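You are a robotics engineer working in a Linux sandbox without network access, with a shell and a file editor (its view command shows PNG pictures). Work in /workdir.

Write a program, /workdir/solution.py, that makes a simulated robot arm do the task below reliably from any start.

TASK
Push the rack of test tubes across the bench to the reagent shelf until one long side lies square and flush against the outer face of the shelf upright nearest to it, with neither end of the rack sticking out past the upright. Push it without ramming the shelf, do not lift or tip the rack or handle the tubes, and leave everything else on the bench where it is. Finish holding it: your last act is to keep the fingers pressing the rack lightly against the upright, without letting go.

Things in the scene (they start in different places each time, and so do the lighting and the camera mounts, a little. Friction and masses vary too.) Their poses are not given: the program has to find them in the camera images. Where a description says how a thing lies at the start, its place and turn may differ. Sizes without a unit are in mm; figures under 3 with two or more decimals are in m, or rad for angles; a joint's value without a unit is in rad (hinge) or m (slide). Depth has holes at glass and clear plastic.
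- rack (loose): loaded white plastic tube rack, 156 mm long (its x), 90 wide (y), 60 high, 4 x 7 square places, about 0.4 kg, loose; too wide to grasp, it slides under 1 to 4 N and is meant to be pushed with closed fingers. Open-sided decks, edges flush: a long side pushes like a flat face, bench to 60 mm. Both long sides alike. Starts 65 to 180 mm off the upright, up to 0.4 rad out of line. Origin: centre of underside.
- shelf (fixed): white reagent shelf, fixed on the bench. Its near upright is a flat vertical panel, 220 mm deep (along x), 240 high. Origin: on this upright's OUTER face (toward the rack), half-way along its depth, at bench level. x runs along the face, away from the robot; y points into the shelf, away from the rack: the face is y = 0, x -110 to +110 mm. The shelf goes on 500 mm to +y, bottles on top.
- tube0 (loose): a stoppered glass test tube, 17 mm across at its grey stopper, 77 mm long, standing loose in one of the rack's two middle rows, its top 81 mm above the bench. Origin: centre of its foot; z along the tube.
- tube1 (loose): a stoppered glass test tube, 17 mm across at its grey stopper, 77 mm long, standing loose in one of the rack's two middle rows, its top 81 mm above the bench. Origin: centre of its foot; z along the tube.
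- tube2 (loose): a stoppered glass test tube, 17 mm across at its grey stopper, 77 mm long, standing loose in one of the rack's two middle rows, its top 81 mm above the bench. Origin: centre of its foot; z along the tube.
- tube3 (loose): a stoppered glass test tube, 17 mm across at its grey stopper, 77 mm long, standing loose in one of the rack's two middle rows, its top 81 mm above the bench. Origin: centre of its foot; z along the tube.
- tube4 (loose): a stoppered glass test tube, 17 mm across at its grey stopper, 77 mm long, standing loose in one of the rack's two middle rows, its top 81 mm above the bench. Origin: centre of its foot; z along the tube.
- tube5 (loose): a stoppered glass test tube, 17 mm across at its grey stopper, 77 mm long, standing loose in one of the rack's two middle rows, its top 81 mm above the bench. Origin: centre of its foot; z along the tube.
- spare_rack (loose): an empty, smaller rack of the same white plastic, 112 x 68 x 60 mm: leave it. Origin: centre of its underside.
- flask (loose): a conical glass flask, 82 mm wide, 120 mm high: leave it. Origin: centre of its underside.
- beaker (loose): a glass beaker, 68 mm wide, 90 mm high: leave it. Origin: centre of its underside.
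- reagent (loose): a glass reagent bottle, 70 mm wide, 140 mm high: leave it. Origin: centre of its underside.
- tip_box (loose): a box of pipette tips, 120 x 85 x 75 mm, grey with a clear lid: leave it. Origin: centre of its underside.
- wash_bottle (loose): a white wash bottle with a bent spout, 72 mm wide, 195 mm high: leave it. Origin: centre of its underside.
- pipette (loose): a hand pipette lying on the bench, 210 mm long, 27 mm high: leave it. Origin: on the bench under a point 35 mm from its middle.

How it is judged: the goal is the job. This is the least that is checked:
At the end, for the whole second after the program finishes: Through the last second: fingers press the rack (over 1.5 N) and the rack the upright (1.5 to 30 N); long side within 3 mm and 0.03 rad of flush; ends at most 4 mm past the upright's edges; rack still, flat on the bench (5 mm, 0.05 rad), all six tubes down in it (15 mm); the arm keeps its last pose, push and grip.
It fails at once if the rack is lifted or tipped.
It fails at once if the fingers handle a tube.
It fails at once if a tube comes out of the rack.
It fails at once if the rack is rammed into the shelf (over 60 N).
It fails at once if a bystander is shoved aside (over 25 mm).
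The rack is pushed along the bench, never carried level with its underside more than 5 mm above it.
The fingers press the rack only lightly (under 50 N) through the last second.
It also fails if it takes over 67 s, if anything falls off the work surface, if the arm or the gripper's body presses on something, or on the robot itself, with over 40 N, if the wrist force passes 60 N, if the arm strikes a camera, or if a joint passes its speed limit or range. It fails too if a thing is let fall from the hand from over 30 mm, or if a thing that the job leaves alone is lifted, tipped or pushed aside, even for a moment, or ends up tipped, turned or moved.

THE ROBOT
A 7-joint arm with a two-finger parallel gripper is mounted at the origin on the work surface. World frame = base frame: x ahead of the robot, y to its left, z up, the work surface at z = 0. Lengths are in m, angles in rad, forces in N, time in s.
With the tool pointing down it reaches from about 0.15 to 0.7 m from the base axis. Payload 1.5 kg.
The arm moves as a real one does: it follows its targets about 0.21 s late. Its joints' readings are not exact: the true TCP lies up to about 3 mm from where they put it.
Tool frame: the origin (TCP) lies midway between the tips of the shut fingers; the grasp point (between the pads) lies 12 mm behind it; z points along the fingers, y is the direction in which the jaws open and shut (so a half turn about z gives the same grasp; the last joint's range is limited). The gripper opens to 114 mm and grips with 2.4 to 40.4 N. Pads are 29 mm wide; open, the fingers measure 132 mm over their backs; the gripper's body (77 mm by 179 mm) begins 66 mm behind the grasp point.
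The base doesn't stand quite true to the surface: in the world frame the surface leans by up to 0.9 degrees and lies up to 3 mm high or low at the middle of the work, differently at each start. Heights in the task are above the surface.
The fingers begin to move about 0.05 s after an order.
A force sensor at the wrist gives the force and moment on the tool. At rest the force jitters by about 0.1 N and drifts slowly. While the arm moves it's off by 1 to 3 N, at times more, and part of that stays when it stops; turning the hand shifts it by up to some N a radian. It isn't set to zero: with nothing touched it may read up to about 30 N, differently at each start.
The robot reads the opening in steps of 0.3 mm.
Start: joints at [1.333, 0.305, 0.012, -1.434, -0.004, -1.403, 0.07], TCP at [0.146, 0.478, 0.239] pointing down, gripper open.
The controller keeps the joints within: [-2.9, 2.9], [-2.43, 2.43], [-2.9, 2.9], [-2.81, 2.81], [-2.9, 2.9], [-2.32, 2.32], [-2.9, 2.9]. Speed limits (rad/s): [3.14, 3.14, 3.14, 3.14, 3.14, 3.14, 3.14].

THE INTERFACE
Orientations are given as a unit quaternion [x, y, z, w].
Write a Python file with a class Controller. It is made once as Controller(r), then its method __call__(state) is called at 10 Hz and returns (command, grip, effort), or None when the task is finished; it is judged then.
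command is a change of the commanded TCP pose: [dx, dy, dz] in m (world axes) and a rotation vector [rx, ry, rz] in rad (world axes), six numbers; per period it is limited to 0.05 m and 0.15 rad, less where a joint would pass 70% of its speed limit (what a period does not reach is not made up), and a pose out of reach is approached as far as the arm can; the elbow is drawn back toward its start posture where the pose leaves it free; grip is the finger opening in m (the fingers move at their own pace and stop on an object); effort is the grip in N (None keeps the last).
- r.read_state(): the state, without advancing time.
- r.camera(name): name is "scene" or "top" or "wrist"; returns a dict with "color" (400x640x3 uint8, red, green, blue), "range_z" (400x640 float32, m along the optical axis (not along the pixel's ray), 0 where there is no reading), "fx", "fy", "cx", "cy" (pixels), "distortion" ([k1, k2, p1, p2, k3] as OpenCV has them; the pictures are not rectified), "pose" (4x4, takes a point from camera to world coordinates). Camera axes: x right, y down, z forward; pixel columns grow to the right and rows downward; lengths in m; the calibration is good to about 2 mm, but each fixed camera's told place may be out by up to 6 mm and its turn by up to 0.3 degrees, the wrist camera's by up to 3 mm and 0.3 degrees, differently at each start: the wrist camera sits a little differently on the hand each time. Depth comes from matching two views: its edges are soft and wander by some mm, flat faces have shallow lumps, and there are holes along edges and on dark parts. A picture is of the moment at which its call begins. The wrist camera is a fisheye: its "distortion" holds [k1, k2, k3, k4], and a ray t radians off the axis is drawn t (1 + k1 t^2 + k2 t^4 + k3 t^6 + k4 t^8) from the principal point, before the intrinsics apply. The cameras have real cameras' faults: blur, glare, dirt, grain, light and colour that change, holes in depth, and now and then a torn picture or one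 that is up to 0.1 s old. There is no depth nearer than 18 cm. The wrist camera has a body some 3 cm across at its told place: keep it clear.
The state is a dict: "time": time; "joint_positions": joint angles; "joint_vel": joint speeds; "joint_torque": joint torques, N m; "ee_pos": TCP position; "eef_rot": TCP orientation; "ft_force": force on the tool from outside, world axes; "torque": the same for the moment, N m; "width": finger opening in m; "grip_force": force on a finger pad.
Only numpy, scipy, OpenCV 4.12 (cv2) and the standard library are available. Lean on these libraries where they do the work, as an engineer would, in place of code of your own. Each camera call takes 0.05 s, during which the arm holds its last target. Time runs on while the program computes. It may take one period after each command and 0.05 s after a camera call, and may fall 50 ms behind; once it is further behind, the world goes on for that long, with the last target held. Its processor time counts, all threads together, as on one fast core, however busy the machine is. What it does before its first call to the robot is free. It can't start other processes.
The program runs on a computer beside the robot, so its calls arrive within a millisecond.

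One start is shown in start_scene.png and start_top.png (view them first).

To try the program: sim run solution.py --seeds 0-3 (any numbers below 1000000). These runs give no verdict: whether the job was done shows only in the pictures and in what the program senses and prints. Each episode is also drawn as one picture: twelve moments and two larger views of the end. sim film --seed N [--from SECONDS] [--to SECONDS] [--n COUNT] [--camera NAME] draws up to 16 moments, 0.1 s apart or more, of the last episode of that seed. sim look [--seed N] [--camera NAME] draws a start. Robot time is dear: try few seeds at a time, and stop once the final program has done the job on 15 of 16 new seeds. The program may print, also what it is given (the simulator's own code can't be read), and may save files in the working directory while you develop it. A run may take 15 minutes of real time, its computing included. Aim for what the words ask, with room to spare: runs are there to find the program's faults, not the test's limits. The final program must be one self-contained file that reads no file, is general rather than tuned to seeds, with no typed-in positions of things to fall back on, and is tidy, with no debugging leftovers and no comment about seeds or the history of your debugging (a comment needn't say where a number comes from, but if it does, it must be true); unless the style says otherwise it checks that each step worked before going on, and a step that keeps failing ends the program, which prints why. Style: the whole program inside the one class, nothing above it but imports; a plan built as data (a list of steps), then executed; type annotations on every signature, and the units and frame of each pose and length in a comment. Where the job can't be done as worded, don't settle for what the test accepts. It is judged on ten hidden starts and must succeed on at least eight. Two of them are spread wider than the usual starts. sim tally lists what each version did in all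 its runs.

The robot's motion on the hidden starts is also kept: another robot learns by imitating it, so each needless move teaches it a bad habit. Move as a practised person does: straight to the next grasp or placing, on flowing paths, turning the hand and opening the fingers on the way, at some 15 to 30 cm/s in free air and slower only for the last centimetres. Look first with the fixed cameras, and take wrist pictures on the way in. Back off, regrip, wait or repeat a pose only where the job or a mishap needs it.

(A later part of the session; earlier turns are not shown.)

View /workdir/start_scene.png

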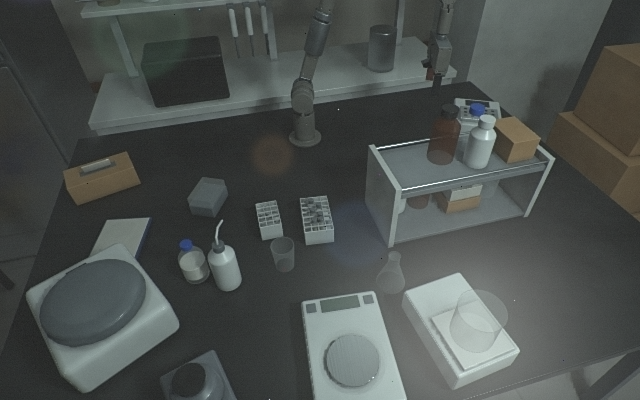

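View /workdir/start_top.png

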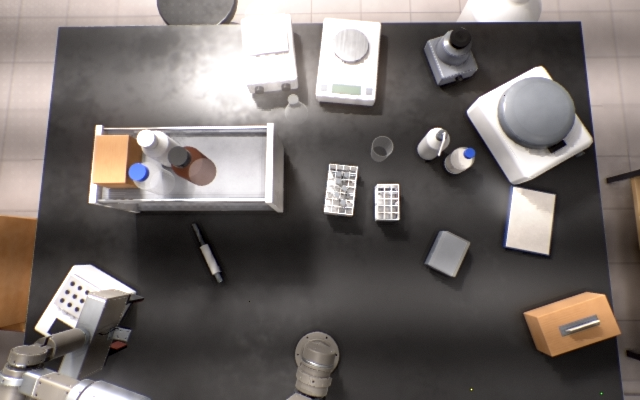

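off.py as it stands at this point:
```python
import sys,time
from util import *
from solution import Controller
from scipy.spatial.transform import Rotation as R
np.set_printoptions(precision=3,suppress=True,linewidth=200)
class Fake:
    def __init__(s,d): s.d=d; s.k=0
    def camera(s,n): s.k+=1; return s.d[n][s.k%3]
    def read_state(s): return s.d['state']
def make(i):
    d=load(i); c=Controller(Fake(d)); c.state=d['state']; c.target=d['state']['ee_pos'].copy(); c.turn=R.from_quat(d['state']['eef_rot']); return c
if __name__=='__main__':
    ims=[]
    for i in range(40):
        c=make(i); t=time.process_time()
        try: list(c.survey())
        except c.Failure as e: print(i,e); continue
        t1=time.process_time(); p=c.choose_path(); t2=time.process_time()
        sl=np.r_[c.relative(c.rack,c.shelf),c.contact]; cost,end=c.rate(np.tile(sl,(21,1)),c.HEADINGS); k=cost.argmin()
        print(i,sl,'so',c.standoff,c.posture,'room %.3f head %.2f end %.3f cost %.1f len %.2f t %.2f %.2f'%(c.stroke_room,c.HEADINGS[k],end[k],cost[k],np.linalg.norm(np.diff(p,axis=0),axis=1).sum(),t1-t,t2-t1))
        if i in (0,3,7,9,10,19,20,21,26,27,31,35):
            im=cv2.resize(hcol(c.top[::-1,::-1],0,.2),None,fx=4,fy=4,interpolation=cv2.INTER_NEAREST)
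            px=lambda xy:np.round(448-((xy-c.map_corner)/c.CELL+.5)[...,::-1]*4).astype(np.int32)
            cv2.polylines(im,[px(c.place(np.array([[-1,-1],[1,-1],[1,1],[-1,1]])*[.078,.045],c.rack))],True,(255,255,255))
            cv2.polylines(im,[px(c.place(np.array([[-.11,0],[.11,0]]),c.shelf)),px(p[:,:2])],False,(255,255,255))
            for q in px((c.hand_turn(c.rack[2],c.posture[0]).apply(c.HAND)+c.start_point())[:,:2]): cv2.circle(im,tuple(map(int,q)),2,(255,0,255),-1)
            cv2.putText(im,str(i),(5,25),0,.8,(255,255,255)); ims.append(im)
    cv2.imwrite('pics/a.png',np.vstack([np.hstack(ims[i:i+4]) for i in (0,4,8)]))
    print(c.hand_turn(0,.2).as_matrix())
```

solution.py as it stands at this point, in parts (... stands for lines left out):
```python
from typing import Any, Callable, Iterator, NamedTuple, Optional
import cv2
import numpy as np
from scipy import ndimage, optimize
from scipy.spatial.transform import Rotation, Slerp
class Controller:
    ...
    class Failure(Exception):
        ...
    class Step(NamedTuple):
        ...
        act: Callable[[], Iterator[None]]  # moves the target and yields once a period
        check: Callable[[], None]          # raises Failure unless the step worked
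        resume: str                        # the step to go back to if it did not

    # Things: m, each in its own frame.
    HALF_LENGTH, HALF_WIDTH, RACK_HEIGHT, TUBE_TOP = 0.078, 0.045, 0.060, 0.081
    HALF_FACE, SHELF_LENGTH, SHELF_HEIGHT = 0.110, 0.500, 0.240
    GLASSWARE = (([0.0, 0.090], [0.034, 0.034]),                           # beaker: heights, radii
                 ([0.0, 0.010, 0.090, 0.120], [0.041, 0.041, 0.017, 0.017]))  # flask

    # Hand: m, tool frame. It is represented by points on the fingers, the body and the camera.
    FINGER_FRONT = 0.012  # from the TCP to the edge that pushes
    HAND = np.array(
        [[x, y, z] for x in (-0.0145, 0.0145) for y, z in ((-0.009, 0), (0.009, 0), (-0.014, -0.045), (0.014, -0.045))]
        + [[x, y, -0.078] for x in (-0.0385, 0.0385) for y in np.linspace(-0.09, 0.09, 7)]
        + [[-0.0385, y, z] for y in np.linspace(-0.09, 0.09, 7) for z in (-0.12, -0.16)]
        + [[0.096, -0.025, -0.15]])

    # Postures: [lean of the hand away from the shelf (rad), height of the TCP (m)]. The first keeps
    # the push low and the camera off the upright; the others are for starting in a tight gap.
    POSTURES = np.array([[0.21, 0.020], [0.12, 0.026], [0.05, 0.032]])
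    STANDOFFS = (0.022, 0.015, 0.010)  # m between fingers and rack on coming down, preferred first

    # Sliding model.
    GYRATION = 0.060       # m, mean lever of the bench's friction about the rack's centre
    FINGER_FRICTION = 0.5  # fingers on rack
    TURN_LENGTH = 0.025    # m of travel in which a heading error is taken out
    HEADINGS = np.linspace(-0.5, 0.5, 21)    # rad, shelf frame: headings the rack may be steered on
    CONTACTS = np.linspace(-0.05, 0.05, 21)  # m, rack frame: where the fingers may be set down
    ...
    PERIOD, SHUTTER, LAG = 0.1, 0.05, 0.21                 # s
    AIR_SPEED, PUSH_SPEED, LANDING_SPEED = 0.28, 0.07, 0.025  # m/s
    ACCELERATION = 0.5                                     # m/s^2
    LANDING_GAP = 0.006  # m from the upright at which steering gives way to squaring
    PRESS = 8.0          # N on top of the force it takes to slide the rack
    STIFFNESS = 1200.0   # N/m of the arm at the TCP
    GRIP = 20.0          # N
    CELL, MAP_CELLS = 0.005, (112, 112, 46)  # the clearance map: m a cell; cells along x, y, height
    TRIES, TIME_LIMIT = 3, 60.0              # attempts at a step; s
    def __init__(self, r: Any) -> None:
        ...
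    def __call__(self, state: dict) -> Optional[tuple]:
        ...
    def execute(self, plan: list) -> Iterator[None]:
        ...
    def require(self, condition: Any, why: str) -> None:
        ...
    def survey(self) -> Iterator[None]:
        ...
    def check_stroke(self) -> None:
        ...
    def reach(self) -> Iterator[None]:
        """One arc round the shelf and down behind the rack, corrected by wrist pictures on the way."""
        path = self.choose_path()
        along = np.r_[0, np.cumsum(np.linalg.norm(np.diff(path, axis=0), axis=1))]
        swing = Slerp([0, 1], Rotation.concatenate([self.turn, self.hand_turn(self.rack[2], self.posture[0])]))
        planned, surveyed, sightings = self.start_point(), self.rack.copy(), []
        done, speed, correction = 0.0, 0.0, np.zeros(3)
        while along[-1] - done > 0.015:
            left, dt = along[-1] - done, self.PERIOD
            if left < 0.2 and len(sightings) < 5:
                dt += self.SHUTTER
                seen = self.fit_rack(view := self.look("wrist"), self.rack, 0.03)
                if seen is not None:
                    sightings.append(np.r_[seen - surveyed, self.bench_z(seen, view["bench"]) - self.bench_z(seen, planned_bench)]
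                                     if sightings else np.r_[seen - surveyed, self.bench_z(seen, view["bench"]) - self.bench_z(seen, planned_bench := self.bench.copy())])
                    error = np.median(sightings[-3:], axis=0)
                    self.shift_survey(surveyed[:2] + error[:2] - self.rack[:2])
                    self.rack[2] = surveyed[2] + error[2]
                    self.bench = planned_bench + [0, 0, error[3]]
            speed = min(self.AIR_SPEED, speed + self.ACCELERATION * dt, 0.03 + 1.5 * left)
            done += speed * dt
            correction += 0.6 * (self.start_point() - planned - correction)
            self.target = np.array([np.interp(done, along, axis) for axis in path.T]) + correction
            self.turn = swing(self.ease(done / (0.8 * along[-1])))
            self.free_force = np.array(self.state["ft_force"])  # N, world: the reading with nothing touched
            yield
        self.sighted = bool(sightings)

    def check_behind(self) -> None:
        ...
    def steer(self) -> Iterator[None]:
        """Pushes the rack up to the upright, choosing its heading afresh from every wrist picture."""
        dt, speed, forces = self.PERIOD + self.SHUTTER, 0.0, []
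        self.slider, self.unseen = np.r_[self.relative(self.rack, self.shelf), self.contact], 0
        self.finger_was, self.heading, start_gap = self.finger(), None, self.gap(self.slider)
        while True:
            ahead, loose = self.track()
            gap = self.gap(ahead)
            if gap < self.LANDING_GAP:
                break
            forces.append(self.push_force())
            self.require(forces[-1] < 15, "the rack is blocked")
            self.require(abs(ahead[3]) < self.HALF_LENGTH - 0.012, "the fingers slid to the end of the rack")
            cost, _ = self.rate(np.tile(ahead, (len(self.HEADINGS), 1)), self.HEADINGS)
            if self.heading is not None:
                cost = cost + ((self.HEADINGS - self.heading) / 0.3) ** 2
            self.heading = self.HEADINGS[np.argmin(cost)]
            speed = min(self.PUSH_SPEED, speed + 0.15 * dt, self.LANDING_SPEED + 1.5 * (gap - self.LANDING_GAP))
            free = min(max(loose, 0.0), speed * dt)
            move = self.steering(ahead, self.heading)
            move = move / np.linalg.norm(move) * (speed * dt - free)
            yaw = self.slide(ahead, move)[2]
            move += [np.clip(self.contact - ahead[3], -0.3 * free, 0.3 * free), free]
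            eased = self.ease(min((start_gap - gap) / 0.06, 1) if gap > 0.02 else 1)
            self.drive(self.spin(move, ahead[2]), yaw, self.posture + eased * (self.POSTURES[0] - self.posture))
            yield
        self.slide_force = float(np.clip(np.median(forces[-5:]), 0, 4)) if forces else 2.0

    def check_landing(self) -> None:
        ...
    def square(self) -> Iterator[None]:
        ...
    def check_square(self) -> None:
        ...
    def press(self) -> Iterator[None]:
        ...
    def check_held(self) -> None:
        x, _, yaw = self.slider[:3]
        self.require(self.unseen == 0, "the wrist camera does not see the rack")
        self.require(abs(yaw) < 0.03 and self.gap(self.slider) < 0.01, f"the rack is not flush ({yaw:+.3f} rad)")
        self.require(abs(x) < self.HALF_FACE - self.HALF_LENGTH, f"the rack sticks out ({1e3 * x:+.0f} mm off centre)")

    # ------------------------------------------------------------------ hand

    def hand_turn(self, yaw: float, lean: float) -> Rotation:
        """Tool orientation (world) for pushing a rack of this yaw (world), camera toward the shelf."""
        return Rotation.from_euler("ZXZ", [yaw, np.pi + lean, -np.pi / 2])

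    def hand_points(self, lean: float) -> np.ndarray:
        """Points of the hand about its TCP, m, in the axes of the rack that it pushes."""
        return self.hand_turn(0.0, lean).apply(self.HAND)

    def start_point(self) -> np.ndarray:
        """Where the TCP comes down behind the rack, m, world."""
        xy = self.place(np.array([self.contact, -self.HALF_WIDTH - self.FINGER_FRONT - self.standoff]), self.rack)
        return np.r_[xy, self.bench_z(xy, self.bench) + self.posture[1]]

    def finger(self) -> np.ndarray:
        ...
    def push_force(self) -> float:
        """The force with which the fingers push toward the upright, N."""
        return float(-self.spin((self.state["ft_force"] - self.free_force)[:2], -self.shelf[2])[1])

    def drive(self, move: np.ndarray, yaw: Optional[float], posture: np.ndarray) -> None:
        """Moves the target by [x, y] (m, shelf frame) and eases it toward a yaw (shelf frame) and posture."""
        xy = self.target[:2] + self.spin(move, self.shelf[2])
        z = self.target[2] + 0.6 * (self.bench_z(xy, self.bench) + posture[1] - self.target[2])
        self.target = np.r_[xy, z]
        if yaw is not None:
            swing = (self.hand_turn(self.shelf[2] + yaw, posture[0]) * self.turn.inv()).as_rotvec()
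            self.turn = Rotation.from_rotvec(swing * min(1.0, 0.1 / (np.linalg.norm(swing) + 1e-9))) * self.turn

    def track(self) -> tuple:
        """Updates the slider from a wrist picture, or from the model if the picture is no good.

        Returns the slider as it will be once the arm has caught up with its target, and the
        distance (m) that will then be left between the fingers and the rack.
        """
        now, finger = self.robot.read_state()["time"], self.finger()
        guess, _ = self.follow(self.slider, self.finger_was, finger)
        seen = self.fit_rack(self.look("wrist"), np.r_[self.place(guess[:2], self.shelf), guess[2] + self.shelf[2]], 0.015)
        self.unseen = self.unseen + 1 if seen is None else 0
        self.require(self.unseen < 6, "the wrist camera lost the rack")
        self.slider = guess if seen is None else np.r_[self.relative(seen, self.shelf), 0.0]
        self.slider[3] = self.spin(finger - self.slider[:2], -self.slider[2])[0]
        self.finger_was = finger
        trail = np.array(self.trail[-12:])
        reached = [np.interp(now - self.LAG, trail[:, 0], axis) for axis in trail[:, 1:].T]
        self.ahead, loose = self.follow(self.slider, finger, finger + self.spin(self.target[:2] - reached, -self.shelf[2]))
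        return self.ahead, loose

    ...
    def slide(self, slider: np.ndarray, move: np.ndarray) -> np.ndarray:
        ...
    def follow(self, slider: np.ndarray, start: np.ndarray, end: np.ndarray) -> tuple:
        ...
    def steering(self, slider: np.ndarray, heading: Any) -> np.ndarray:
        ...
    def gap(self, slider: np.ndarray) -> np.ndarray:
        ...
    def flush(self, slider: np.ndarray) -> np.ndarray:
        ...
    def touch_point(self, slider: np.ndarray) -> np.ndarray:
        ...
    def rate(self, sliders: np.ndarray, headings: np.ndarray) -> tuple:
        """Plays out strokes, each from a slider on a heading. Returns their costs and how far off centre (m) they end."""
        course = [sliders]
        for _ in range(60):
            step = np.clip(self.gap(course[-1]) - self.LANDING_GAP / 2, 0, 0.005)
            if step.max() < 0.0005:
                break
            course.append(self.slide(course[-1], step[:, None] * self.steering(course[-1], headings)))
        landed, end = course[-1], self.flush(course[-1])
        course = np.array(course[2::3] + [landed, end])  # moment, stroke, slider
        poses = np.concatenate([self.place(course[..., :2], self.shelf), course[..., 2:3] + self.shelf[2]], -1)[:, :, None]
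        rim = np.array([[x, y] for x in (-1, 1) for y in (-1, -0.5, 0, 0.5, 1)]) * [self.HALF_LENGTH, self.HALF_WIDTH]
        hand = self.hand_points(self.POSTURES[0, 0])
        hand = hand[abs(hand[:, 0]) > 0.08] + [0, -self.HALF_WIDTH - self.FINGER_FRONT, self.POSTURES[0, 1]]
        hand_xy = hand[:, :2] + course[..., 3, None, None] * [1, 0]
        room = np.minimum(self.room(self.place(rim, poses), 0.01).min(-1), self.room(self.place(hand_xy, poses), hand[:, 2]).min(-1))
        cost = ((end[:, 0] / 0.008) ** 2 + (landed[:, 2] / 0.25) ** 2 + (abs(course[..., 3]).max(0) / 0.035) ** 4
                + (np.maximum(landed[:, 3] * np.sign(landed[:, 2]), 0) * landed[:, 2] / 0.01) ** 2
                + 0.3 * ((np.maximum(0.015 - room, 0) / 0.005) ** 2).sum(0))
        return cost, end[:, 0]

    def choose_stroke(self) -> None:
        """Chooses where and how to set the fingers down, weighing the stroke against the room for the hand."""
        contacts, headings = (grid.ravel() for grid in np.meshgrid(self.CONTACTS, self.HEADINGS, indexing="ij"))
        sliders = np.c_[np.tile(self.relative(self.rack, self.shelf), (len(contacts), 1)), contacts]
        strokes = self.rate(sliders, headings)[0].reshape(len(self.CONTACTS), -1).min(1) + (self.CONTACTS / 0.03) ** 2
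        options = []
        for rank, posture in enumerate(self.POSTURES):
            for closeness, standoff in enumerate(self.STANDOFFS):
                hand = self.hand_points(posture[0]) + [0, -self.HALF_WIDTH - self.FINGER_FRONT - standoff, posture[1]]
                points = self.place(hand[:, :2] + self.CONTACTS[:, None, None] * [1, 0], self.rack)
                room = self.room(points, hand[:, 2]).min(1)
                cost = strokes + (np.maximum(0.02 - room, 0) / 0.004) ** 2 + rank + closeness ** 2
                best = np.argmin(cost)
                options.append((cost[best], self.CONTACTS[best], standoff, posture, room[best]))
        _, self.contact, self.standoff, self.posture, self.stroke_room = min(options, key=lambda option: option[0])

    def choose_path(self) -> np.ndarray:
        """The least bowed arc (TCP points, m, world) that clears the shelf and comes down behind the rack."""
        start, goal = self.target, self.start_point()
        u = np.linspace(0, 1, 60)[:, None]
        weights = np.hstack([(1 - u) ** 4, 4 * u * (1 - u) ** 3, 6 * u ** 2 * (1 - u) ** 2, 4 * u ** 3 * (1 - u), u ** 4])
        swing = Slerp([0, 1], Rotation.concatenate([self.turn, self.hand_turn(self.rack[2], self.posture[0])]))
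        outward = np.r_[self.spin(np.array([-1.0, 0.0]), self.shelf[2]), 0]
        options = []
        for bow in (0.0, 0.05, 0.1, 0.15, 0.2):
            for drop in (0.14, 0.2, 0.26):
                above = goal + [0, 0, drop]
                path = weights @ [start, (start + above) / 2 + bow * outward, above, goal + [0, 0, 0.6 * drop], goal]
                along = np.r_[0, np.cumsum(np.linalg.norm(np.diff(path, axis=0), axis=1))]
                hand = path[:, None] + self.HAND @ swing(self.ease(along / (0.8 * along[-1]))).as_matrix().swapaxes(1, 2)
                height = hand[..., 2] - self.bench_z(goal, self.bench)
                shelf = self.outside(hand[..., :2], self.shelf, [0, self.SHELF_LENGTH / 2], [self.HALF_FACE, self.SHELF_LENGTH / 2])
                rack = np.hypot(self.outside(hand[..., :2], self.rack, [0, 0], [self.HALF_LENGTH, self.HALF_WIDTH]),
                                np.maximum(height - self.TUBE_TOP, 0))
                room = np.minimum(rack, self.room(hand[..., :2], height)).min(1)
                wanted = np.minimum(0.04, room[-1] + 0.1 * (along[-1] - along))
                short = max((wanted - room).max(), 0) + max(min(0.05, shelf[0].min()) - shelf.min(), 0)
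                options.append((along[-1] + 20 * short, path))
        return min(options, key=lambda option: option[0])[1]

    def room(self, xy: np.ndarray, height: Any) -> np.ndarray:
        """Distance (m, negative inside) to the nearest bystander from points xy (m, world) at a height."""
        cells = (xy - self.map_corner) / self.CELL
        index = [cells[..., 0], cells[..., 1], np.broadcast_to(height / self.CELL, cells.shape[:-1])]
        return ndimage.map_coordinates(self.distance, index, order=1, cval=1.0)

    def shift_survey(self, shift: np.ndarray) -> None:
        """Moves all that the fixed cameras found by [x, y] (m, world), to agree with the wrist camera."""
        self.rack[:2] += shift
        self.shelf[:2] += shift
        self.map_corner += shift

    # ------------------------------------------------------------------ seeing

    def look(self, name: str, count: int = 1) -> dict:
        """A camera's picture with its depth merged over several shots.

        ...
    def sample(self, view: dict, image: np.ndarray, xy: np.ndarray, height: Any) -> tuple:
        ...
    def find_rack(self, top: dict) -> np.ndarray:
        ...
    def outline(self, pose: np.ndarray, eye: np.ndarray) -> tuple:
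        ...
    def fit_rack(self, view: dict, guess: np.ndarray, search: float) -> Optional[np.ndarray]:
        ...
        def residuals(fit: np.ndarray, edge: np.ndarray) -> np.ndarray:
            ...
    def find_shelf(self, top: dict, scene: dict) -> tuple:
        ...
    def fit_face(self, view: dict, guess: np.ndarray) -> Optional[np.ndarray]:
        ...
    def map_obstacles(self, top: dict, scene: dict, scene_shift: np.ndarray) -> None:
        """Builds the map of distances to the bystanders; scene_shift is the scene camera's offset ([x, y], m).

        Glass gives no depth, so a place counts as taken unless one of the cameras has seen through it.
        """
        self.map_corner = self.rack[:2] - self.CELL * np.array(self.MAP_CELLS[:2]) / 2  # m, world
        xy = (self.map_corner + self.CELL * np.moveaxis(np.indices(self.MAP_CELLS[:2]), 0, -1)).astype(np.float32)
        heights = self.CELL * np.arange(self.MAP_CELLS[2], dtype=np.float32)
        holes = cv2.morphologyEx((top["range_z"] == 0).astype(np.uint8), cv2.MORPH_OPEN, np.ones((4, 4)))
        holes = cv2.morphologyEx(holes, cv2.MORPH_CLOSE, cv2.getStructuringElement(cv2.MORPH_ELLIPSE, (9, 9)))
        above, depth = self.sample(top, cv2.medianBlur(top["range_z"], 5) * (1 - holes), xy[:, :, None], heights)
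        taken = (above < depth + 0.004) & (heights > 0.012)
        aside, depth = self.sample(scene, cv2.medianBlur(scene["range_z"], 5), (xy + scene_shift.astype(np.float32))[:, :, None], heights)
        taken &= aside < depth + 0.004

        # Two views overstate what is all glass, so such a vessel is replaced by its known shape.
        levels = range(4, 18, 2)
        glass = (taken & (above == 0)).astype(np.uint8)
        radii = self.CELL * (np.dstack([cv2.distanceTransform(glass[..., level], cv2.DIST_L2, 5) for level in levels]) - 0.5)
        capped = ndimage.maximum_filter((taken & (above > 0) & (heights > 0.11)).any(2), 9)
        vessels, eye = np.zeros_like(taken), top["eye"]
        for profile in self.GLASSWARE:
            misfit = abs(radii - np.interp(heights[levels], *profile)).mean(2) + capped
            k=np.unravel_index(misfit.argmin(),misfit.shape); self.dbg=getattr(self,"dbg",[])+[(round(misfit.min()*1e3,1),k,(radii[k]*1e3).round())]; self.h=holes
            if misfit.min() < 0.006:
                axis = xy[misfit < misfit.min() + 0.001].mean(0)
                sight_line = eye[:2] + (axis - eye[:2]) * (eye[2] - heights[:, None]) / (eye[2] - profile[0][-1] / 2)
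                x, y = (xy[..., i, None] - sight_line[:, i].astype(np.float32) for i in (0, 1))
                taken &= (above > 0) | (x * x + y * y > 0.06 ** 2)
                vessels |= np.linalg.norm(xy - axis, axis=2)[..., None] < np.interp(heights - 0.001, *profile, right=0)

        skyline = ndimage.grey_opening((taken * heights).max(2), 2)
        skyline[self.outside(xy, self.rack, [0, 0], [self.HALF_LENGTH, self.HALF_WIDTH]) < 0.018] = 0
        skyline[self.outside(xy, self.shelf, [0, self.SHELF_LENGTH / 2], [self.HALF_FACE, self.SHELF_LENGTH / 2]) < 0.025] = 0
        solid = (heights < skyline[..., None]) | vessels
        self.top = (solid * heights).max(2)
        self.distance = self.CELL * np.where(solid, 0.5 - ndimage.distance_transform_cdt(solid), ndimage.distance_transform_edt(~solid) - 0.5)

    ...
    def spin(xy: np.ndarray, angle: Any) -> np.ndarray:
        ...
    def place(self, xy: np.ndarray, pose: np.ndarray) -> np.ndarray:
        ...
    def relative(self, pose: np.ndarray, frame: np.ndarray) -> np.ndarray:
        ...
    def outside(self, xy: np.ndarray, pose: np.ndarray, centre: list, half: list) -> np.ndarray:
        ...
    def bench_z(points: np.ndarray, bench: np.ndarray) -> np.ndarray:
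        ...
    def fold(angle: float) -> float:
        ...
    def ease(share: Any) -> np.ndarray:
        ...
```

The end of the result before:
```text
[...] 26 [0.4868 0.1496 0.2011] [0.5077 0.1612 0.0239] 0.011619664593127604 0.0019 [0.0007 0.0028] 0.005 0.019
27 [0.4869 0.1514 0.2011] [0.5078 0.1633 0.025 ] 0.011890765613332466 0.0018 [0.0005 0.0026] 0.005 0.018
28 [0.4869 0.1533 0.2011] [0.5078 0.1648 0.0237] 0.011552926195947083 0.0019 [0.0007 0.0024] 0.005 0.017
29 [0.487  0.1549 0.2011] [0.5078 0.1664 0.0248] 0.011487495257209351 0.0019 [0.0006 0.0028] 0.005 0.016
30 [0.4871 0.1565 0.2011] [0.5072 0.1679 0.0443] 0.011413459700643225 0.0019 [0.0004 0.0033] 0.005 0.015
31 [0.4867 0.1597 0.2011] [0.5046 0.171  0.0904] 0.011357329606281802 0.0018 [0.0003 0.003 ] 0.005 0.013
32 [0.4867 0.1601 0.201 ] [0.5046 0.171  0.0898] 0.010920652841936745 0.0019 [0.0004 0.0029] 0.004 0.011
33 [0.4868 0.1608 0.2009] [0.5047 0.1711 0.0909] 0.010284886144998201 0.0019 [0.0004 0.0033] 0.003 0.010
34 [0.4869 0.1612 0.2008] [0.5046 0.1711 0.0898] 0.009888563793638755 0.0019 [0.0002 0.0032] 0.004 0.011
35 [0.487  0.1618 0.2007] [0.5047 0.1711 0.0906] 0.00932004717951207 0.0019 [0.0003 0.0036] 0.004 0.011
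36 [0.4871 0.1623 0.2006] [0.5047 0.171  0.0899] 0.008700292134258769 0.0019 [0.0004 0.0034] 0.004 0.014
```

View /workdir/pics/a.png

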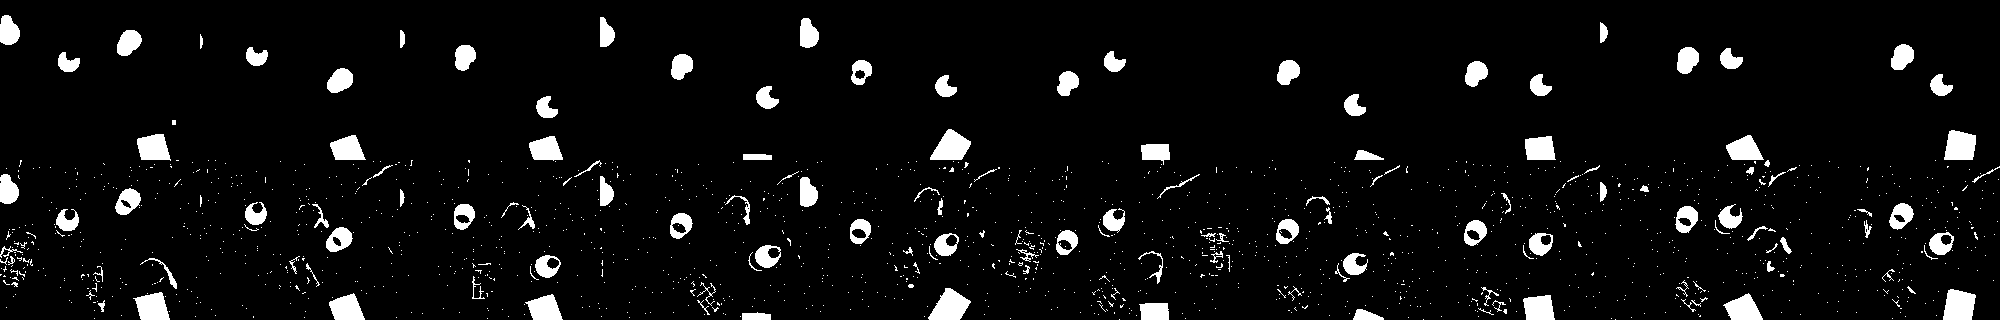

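```bash
cd /workdir; python3 - <<'E'
s=open('solution.py').read()
def rep(a,b,n=1):
    global s
    assert s.count(a)>=1,a
    s=s.replace(a,b)
rep('''        holes = cv2.morphologyEx((top["range_z"] == 0).astype(np.uint8), cv2.MORPH_OPEN, np.ones((4, 4)))
        holes = cv2.morphologyEx(holes, cv2.MORPH_CLOSE, cv2.getStructuringElement(cv2.MORPH_ELLIPSE, (9, 9)))
''','''        holes = ndimage.binary_fill_holes(top["range_z"] == 0) & ~(top["points"][..., 2] > 0.03)  # with the bench seen through them
        holes = cv2.morphologyEx(holes.astype(np.uint8), cv2.MORPH_OPEN, cv2.getStructuringElement(cv2.MORPH_ELLIPSE, (13, 13)))
''')
rep("[0.034, 0.034]),","[0.029, 0.034]),")
rep("FINGER_FRONT = 0.012","FINGER_FRONT = 0.0115")
rep('''    # Postures: [lean of the hand away from the shelf (rad), height of the TCP (m)]. The first keeps
    # the push low and the camera off the upright; the others are for starting in a tight gap.
    POSTURES = np.array([[0.21, 0.020], [0.12, 0.026], [0.05, 0.032]])
''','''    # Postures: [lean of the hand away from the shelf (rad), height of the TCP (m), skew of the hand
    # from the rack's yaw (rad)]. The first keeps the push low and the camera off the upright; the
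    # others are for starting in a tight gap.
    POSTURES = np.array([[lean, height, skew] for skew in (0.0, -0.15, 0.15, -0.3, 0.3)
                         for lean, height in ((0.21, 0.020), (0.12, 0.026), (0.05, 0.032))])
''')
rep("def hand_turn(self, yaw: float, lean: float)","def hand_turn(self, yaw: float, posture: np.ndarray)")
rep("[yaw, np.pi + lean, -np.pi / 2]","[yaw + posture[2], np.pi + posture[0], -np.pi / 2]")
rep('''    def hand_points(self, lean: float) -> np.ndarray:
        """Points of the hand about its TCP, m, in the axes of the rack that it pushes."""
        return self.hand_turn(0.0, lean).apply(self.HAND)
''','''    def hand_points(self, posture: np.ndarray, standoff: float) -> np.ndarray:
        """Points of the hand (m, rack frame) when it stands a distance (m) behind the middle of the rack."""
        return self.hand_turn(0.0, posture).apply(self.HAND) + [0, -self.HALF_WIDTH - self.FINGER_FRONT - standoff, posture[1]]
''')
rep("self.posture[0])","self.posture)")
rep("self.shelf[2] + yaw, posture[0])","self.shelf[2] + yaw, posture)")
rep('''        hand = self.hand_points(self.POSTURES[0, 0])
        hand = hand[abs(hand[:, 0]) > 0.08] + [0, -self.HALF_WIDTH - self.FINGER_FRONT, self.POSTURES[0, 1]]
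''','''        hand = self.hand_points(self.POSTURES[0], 0.0)
        hand = hand[abs(hand[:, 0]) > 0.08]
''')
rep("for rank, posture in enumerate(self.POSTURES):","for posture in self.POSTURES:\n            awkward = (((posture - self.POSTURES[0]) / [0.2, 0.02, 0.15]) ** 2).sum()")
rep("self.hand_points(posture[0]) + [0, -self.HALF_WIDTH - self.FINGER_FRONT - standoff, posture[1]]","self.hand_points(posture, standoff)")
rep("+ rank + closeness ** 2","+ awkward + closeness ** 2")
a=s.index("        planned, surveyed, sightings"); b=s.index("            speed = min(self.AIR_SPEED")
s=s[:a]+'''        surveyed, sightings = np.r_[self.rack, self.bench_z(self.rack, self.bench)], []
        done, speed, correction = 0.0, 0.0, np.zeros(3)
        while along[-1] - done > 0.015:
            left, dt = along[-1] - done, self.PERIOD
            if left < 0.22 and len(sightings) < 4:
                dt += self.SHUTTER
                view = self.look("wrist")
                seen = self.fit_rack(view, surveyed[:3], 0.03)
                if seen is not None:
                    sightings.append(np.r_[seen, self.bench_z(seen, view["bench"])])
                    self.correct_survey(np.median(sightings[-3:], axis=0))
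'''+s[b:]
rep("self.start_point() - planned - correction","self.start_point() - path[-1] - correction")
rep('''    def shift_survey(self, shift: np.ndarray) -> None:
        """Moves all that the fixed cameras found by [x, y] (m, world), to agree with the wrist camera."""
        self.rack[:2] += shift
        self.shelf[:2] += shift
        self.map_corner += shift
''','''    def correct_survey(self, sighting: np.ndarray) -> None:
        """Moves all that the fixed cameras found to agree with the wrist camera's [rack pose, bench z] (world)."""
        self.shelf[:2] += sighting[:2] - self.rack[:2]
        self.map_corner += sighting[:2] - self.rack[:2]
        self.rack = sighting[:3]
        self.bench[2] += sighting[3] - self.bench_z(self.rack, self.bench)
''')
open('solution.py','w').write(s)
E
sed -i 's/c.posture\[0\])/c.posture)/; /hand_turn(0,.2)/d' off.py
OMP_NUM_THREADS=1 python3 off.py | grep -vE "so 0.022 \[0.21 0.02 0.  \] room 0.(0[3-9]|1).* cost 0"
cat > dbg_tail.py <<'E'


import pickle as _pk, zlib as _z
_Base = Controller
class Controller(_Base):
    def __init__(s, r):
        super().__init__(r); s.log=[]; s.tr=[]; s.frames=[]; s.first=None; s.ev=[]
        s.plan[:] = [st._replace(act=s.wrap(st)) for st in s.plan]
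    def wrap(s, st):
        def act():
            s.phase=st.name; s.ev.append((st.name,round(s.robot.read_state()['time'],2)))
            yield from st.act()
        return act
    def look(s,name,count=1):
        v=super().look(name,count)
        if name=='top' and s.first is None: s.first={k:v[k] for k in('color','range_z','pose')}
        return v
    def fit_rack(s,view,guess,search):
        p=super().fit_rack(view,guess,search)
        if view['fisheye']:
            st=s.robot.read_state()
            s.tr.append((st['time'],s.phase,guess.copy(),p,view['pose'],view['bench']))
            if p is None and len(s.frames)<12: s.frames.append((guess.copy(),search,{k:v for k,v in view.items() if k!='points'}))
        return p
    def __call__(s, st):
        out=super().__call__(st)
        s.log.append(dict(st=st,phase=s.phase,target=s.target.copy(),slider=np.array(getattr(s,'slider',[np.nan]*4)),ahead=np.array(getattr(s,'ahead',[np.nan]*4)),heading=getattr(s,'heading',None),finger=getattr(s,'finger_was',None),F=s.push_force() if hasattr(s,'free_force') else 0))
        if out is None:
            key=_z.crc32(s.first['pose'].tobytes()); print('KEY',key,s.ev, 'contact',s.contact,s.standoff,s.posture,'room %.3f'%s.stroke_room)
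            _pk.dump(dict(log=s.log,tr=s.tr,frames=s.frames,first=s.first,shelf=s.shelf,rack=s.rack,last={n:s.robot.camera(n) for n in('top','wrist')}),open(f'data/r_{key}.pkl','wb'))
        return out
E
cat > rundbg.sh <<'E'
#!/bin/bash
cat solution.py dbg_tail.py > dbg.py
sim run dbg.py --seeds $1 | tee out.txt
python3 - <<'P'
import re,os
for m in re.finditer(r'seed (\d+): (?:(?!\nseed \d+:).)*?KEY (\d+)',open('out.txt').read(),re.S): os.rename(f'data/r_{m[2]}.pkl',f'data/r{m[1]}.pkl')
P
E
chmod +x rundbg.sh; cat > show.py <<'E'
import sys,pickle,numpy as np
np.set_printoptions(precision=1,suppress=True,linewidth=200,floatmode='fixed')
d=pickle.load(open(f'data/r{sys.argv[1]}.pkl','rb')); L=d['log']
for a,b in zip(L,L[1:]+L[-1:]):
    v=np.linalg.norm(b['st']['ee_pos']-a['st']['ee_pos'])/max(b['st']['time']-a['st']['time'],1e-9)
    if len(sys.argv)>2 or a['phase']!='reach': print('%.2f'%a['st']['time'],a['phase'],'v %.3f'%v,a['st']['ee_pos']*1e3,a['slider']*1e3,a['ahead']*1e3,None if a['heading'] is None else round(a['heading'],2),'F %.1f'%a['F'])
print('unseen',[round(t[0],2) for t in d['tr'] if t[3] is None])
E
./rundbg.sh 6,30 || true
```

View /workdir/pics/a.png

```text
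3 [ 0.04  -0.221 -0.319  0.015] so 0.015 [0.05  0.032 0.15 ] room 0.019 head 0.10 end -0.002 cost 0.3 len 0.81 t 0.23 0.01
6 [ 0.061 -0.17  -0.147  0.025] so 0.022 [0.12  0.026 0.   ] room 0.020 head 0.15 end 0.003 cost 0.9 len 0.78 t 0.28 0.01
8 [ 0.046 -0.191 -0.099  0.015] so 0.022 [0.21 0.02 0.  ] room 0.028 head 0.10 end 0.002 cost 0.3 len 0.77 t 0.22 0.01
9 [ 0.028 -0.146  0.324  0.   ] so 0.022 [0.21 0.02 0.  ] room 0.029 head 0.00 end -0.001 cost 0.0 len 0.83 t 0.23 0.01
20 [-0.005 -0.218  0.4   -0.01 ] so 0.01 [0.05  0.032 0.15 ] room 0.007 head 0.00 end -0.000 cost 2.6 len 0.87 t 0.25 0.01
26 [ 0.036 -0.177 -0.261  0.02 ] so 0.022 [0.21 0.02 0.  ] room 0.025 head 0.05 end 0.002 cost 0.2 len 0.78 t 0.19 0.01
27 [ 0.057 -0.156 -0.225  0.035] so 0.022 [0.21 0.02 0.  ] room 0.023 head 0.05 end 0.007 cost 2.5 len 0.78 t 0.19 0.01
30 [ 0.042 -0.149 -0.283  0.03 ] so 0.022 [0.21 0.02 0.  ] room 0.135 head 0.10 end 0.006 cost 1.4 len 0.66 t 0.17 0.01
31 [ 0.026 -0.225 -0.263  0.01 ] so 0.022 [0.05  0.032 0.   ] room 0.015 head 0.05 end 0.003 cost 0.8 len 0.88 t 0.19 0.01
seed 6: ran (10.19 s, 0.19 s of it while the program computed)
  peaks (forces smoothed over 0.04 s; joint_speed as a share of its limit): {'wrist_N': 14.21, 'joint_speed': 0.31}
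  printed:
    Holding the rack with 9.0 N: -5 mm off centre, +0.002 rad off square, gap -0.8 mm.
    KEY 3763598799 [('survey', 0.0), ('reach', 0.44), ('steer', 3.94), ('square', 6.84), ('press', 7.44)] contact 0.024999999999999994 0.022 [0.12  0.026 0.   ] room 0.020
seed 30: ran (9.88 s, 0.08 s of it while the program computed)
  peaks (forces smoothed over 0.04 s; joint_speed as a share of its limit): {'wrist_N': 8.35, 'joint_speed': 0.33}
  printed:
    Holding the rack with 8.0 N: -6 mm off centre, +0.006 rad off square, gap -1.9 mm.
    KEY 2427867960 [('survey', 0.0), ('reach', 0.33), ('steer', 3.33), ('square', 5.93), ('press', 7.43)] contact 0.03 0.022 [0.21 0.02 0.  ] room 0.135
seed 6 drawn, picture: /workdir/pics/film_43_6.png
seed 30 drawn, picture: /workdir/pics/film_43_30.png
2 run
```

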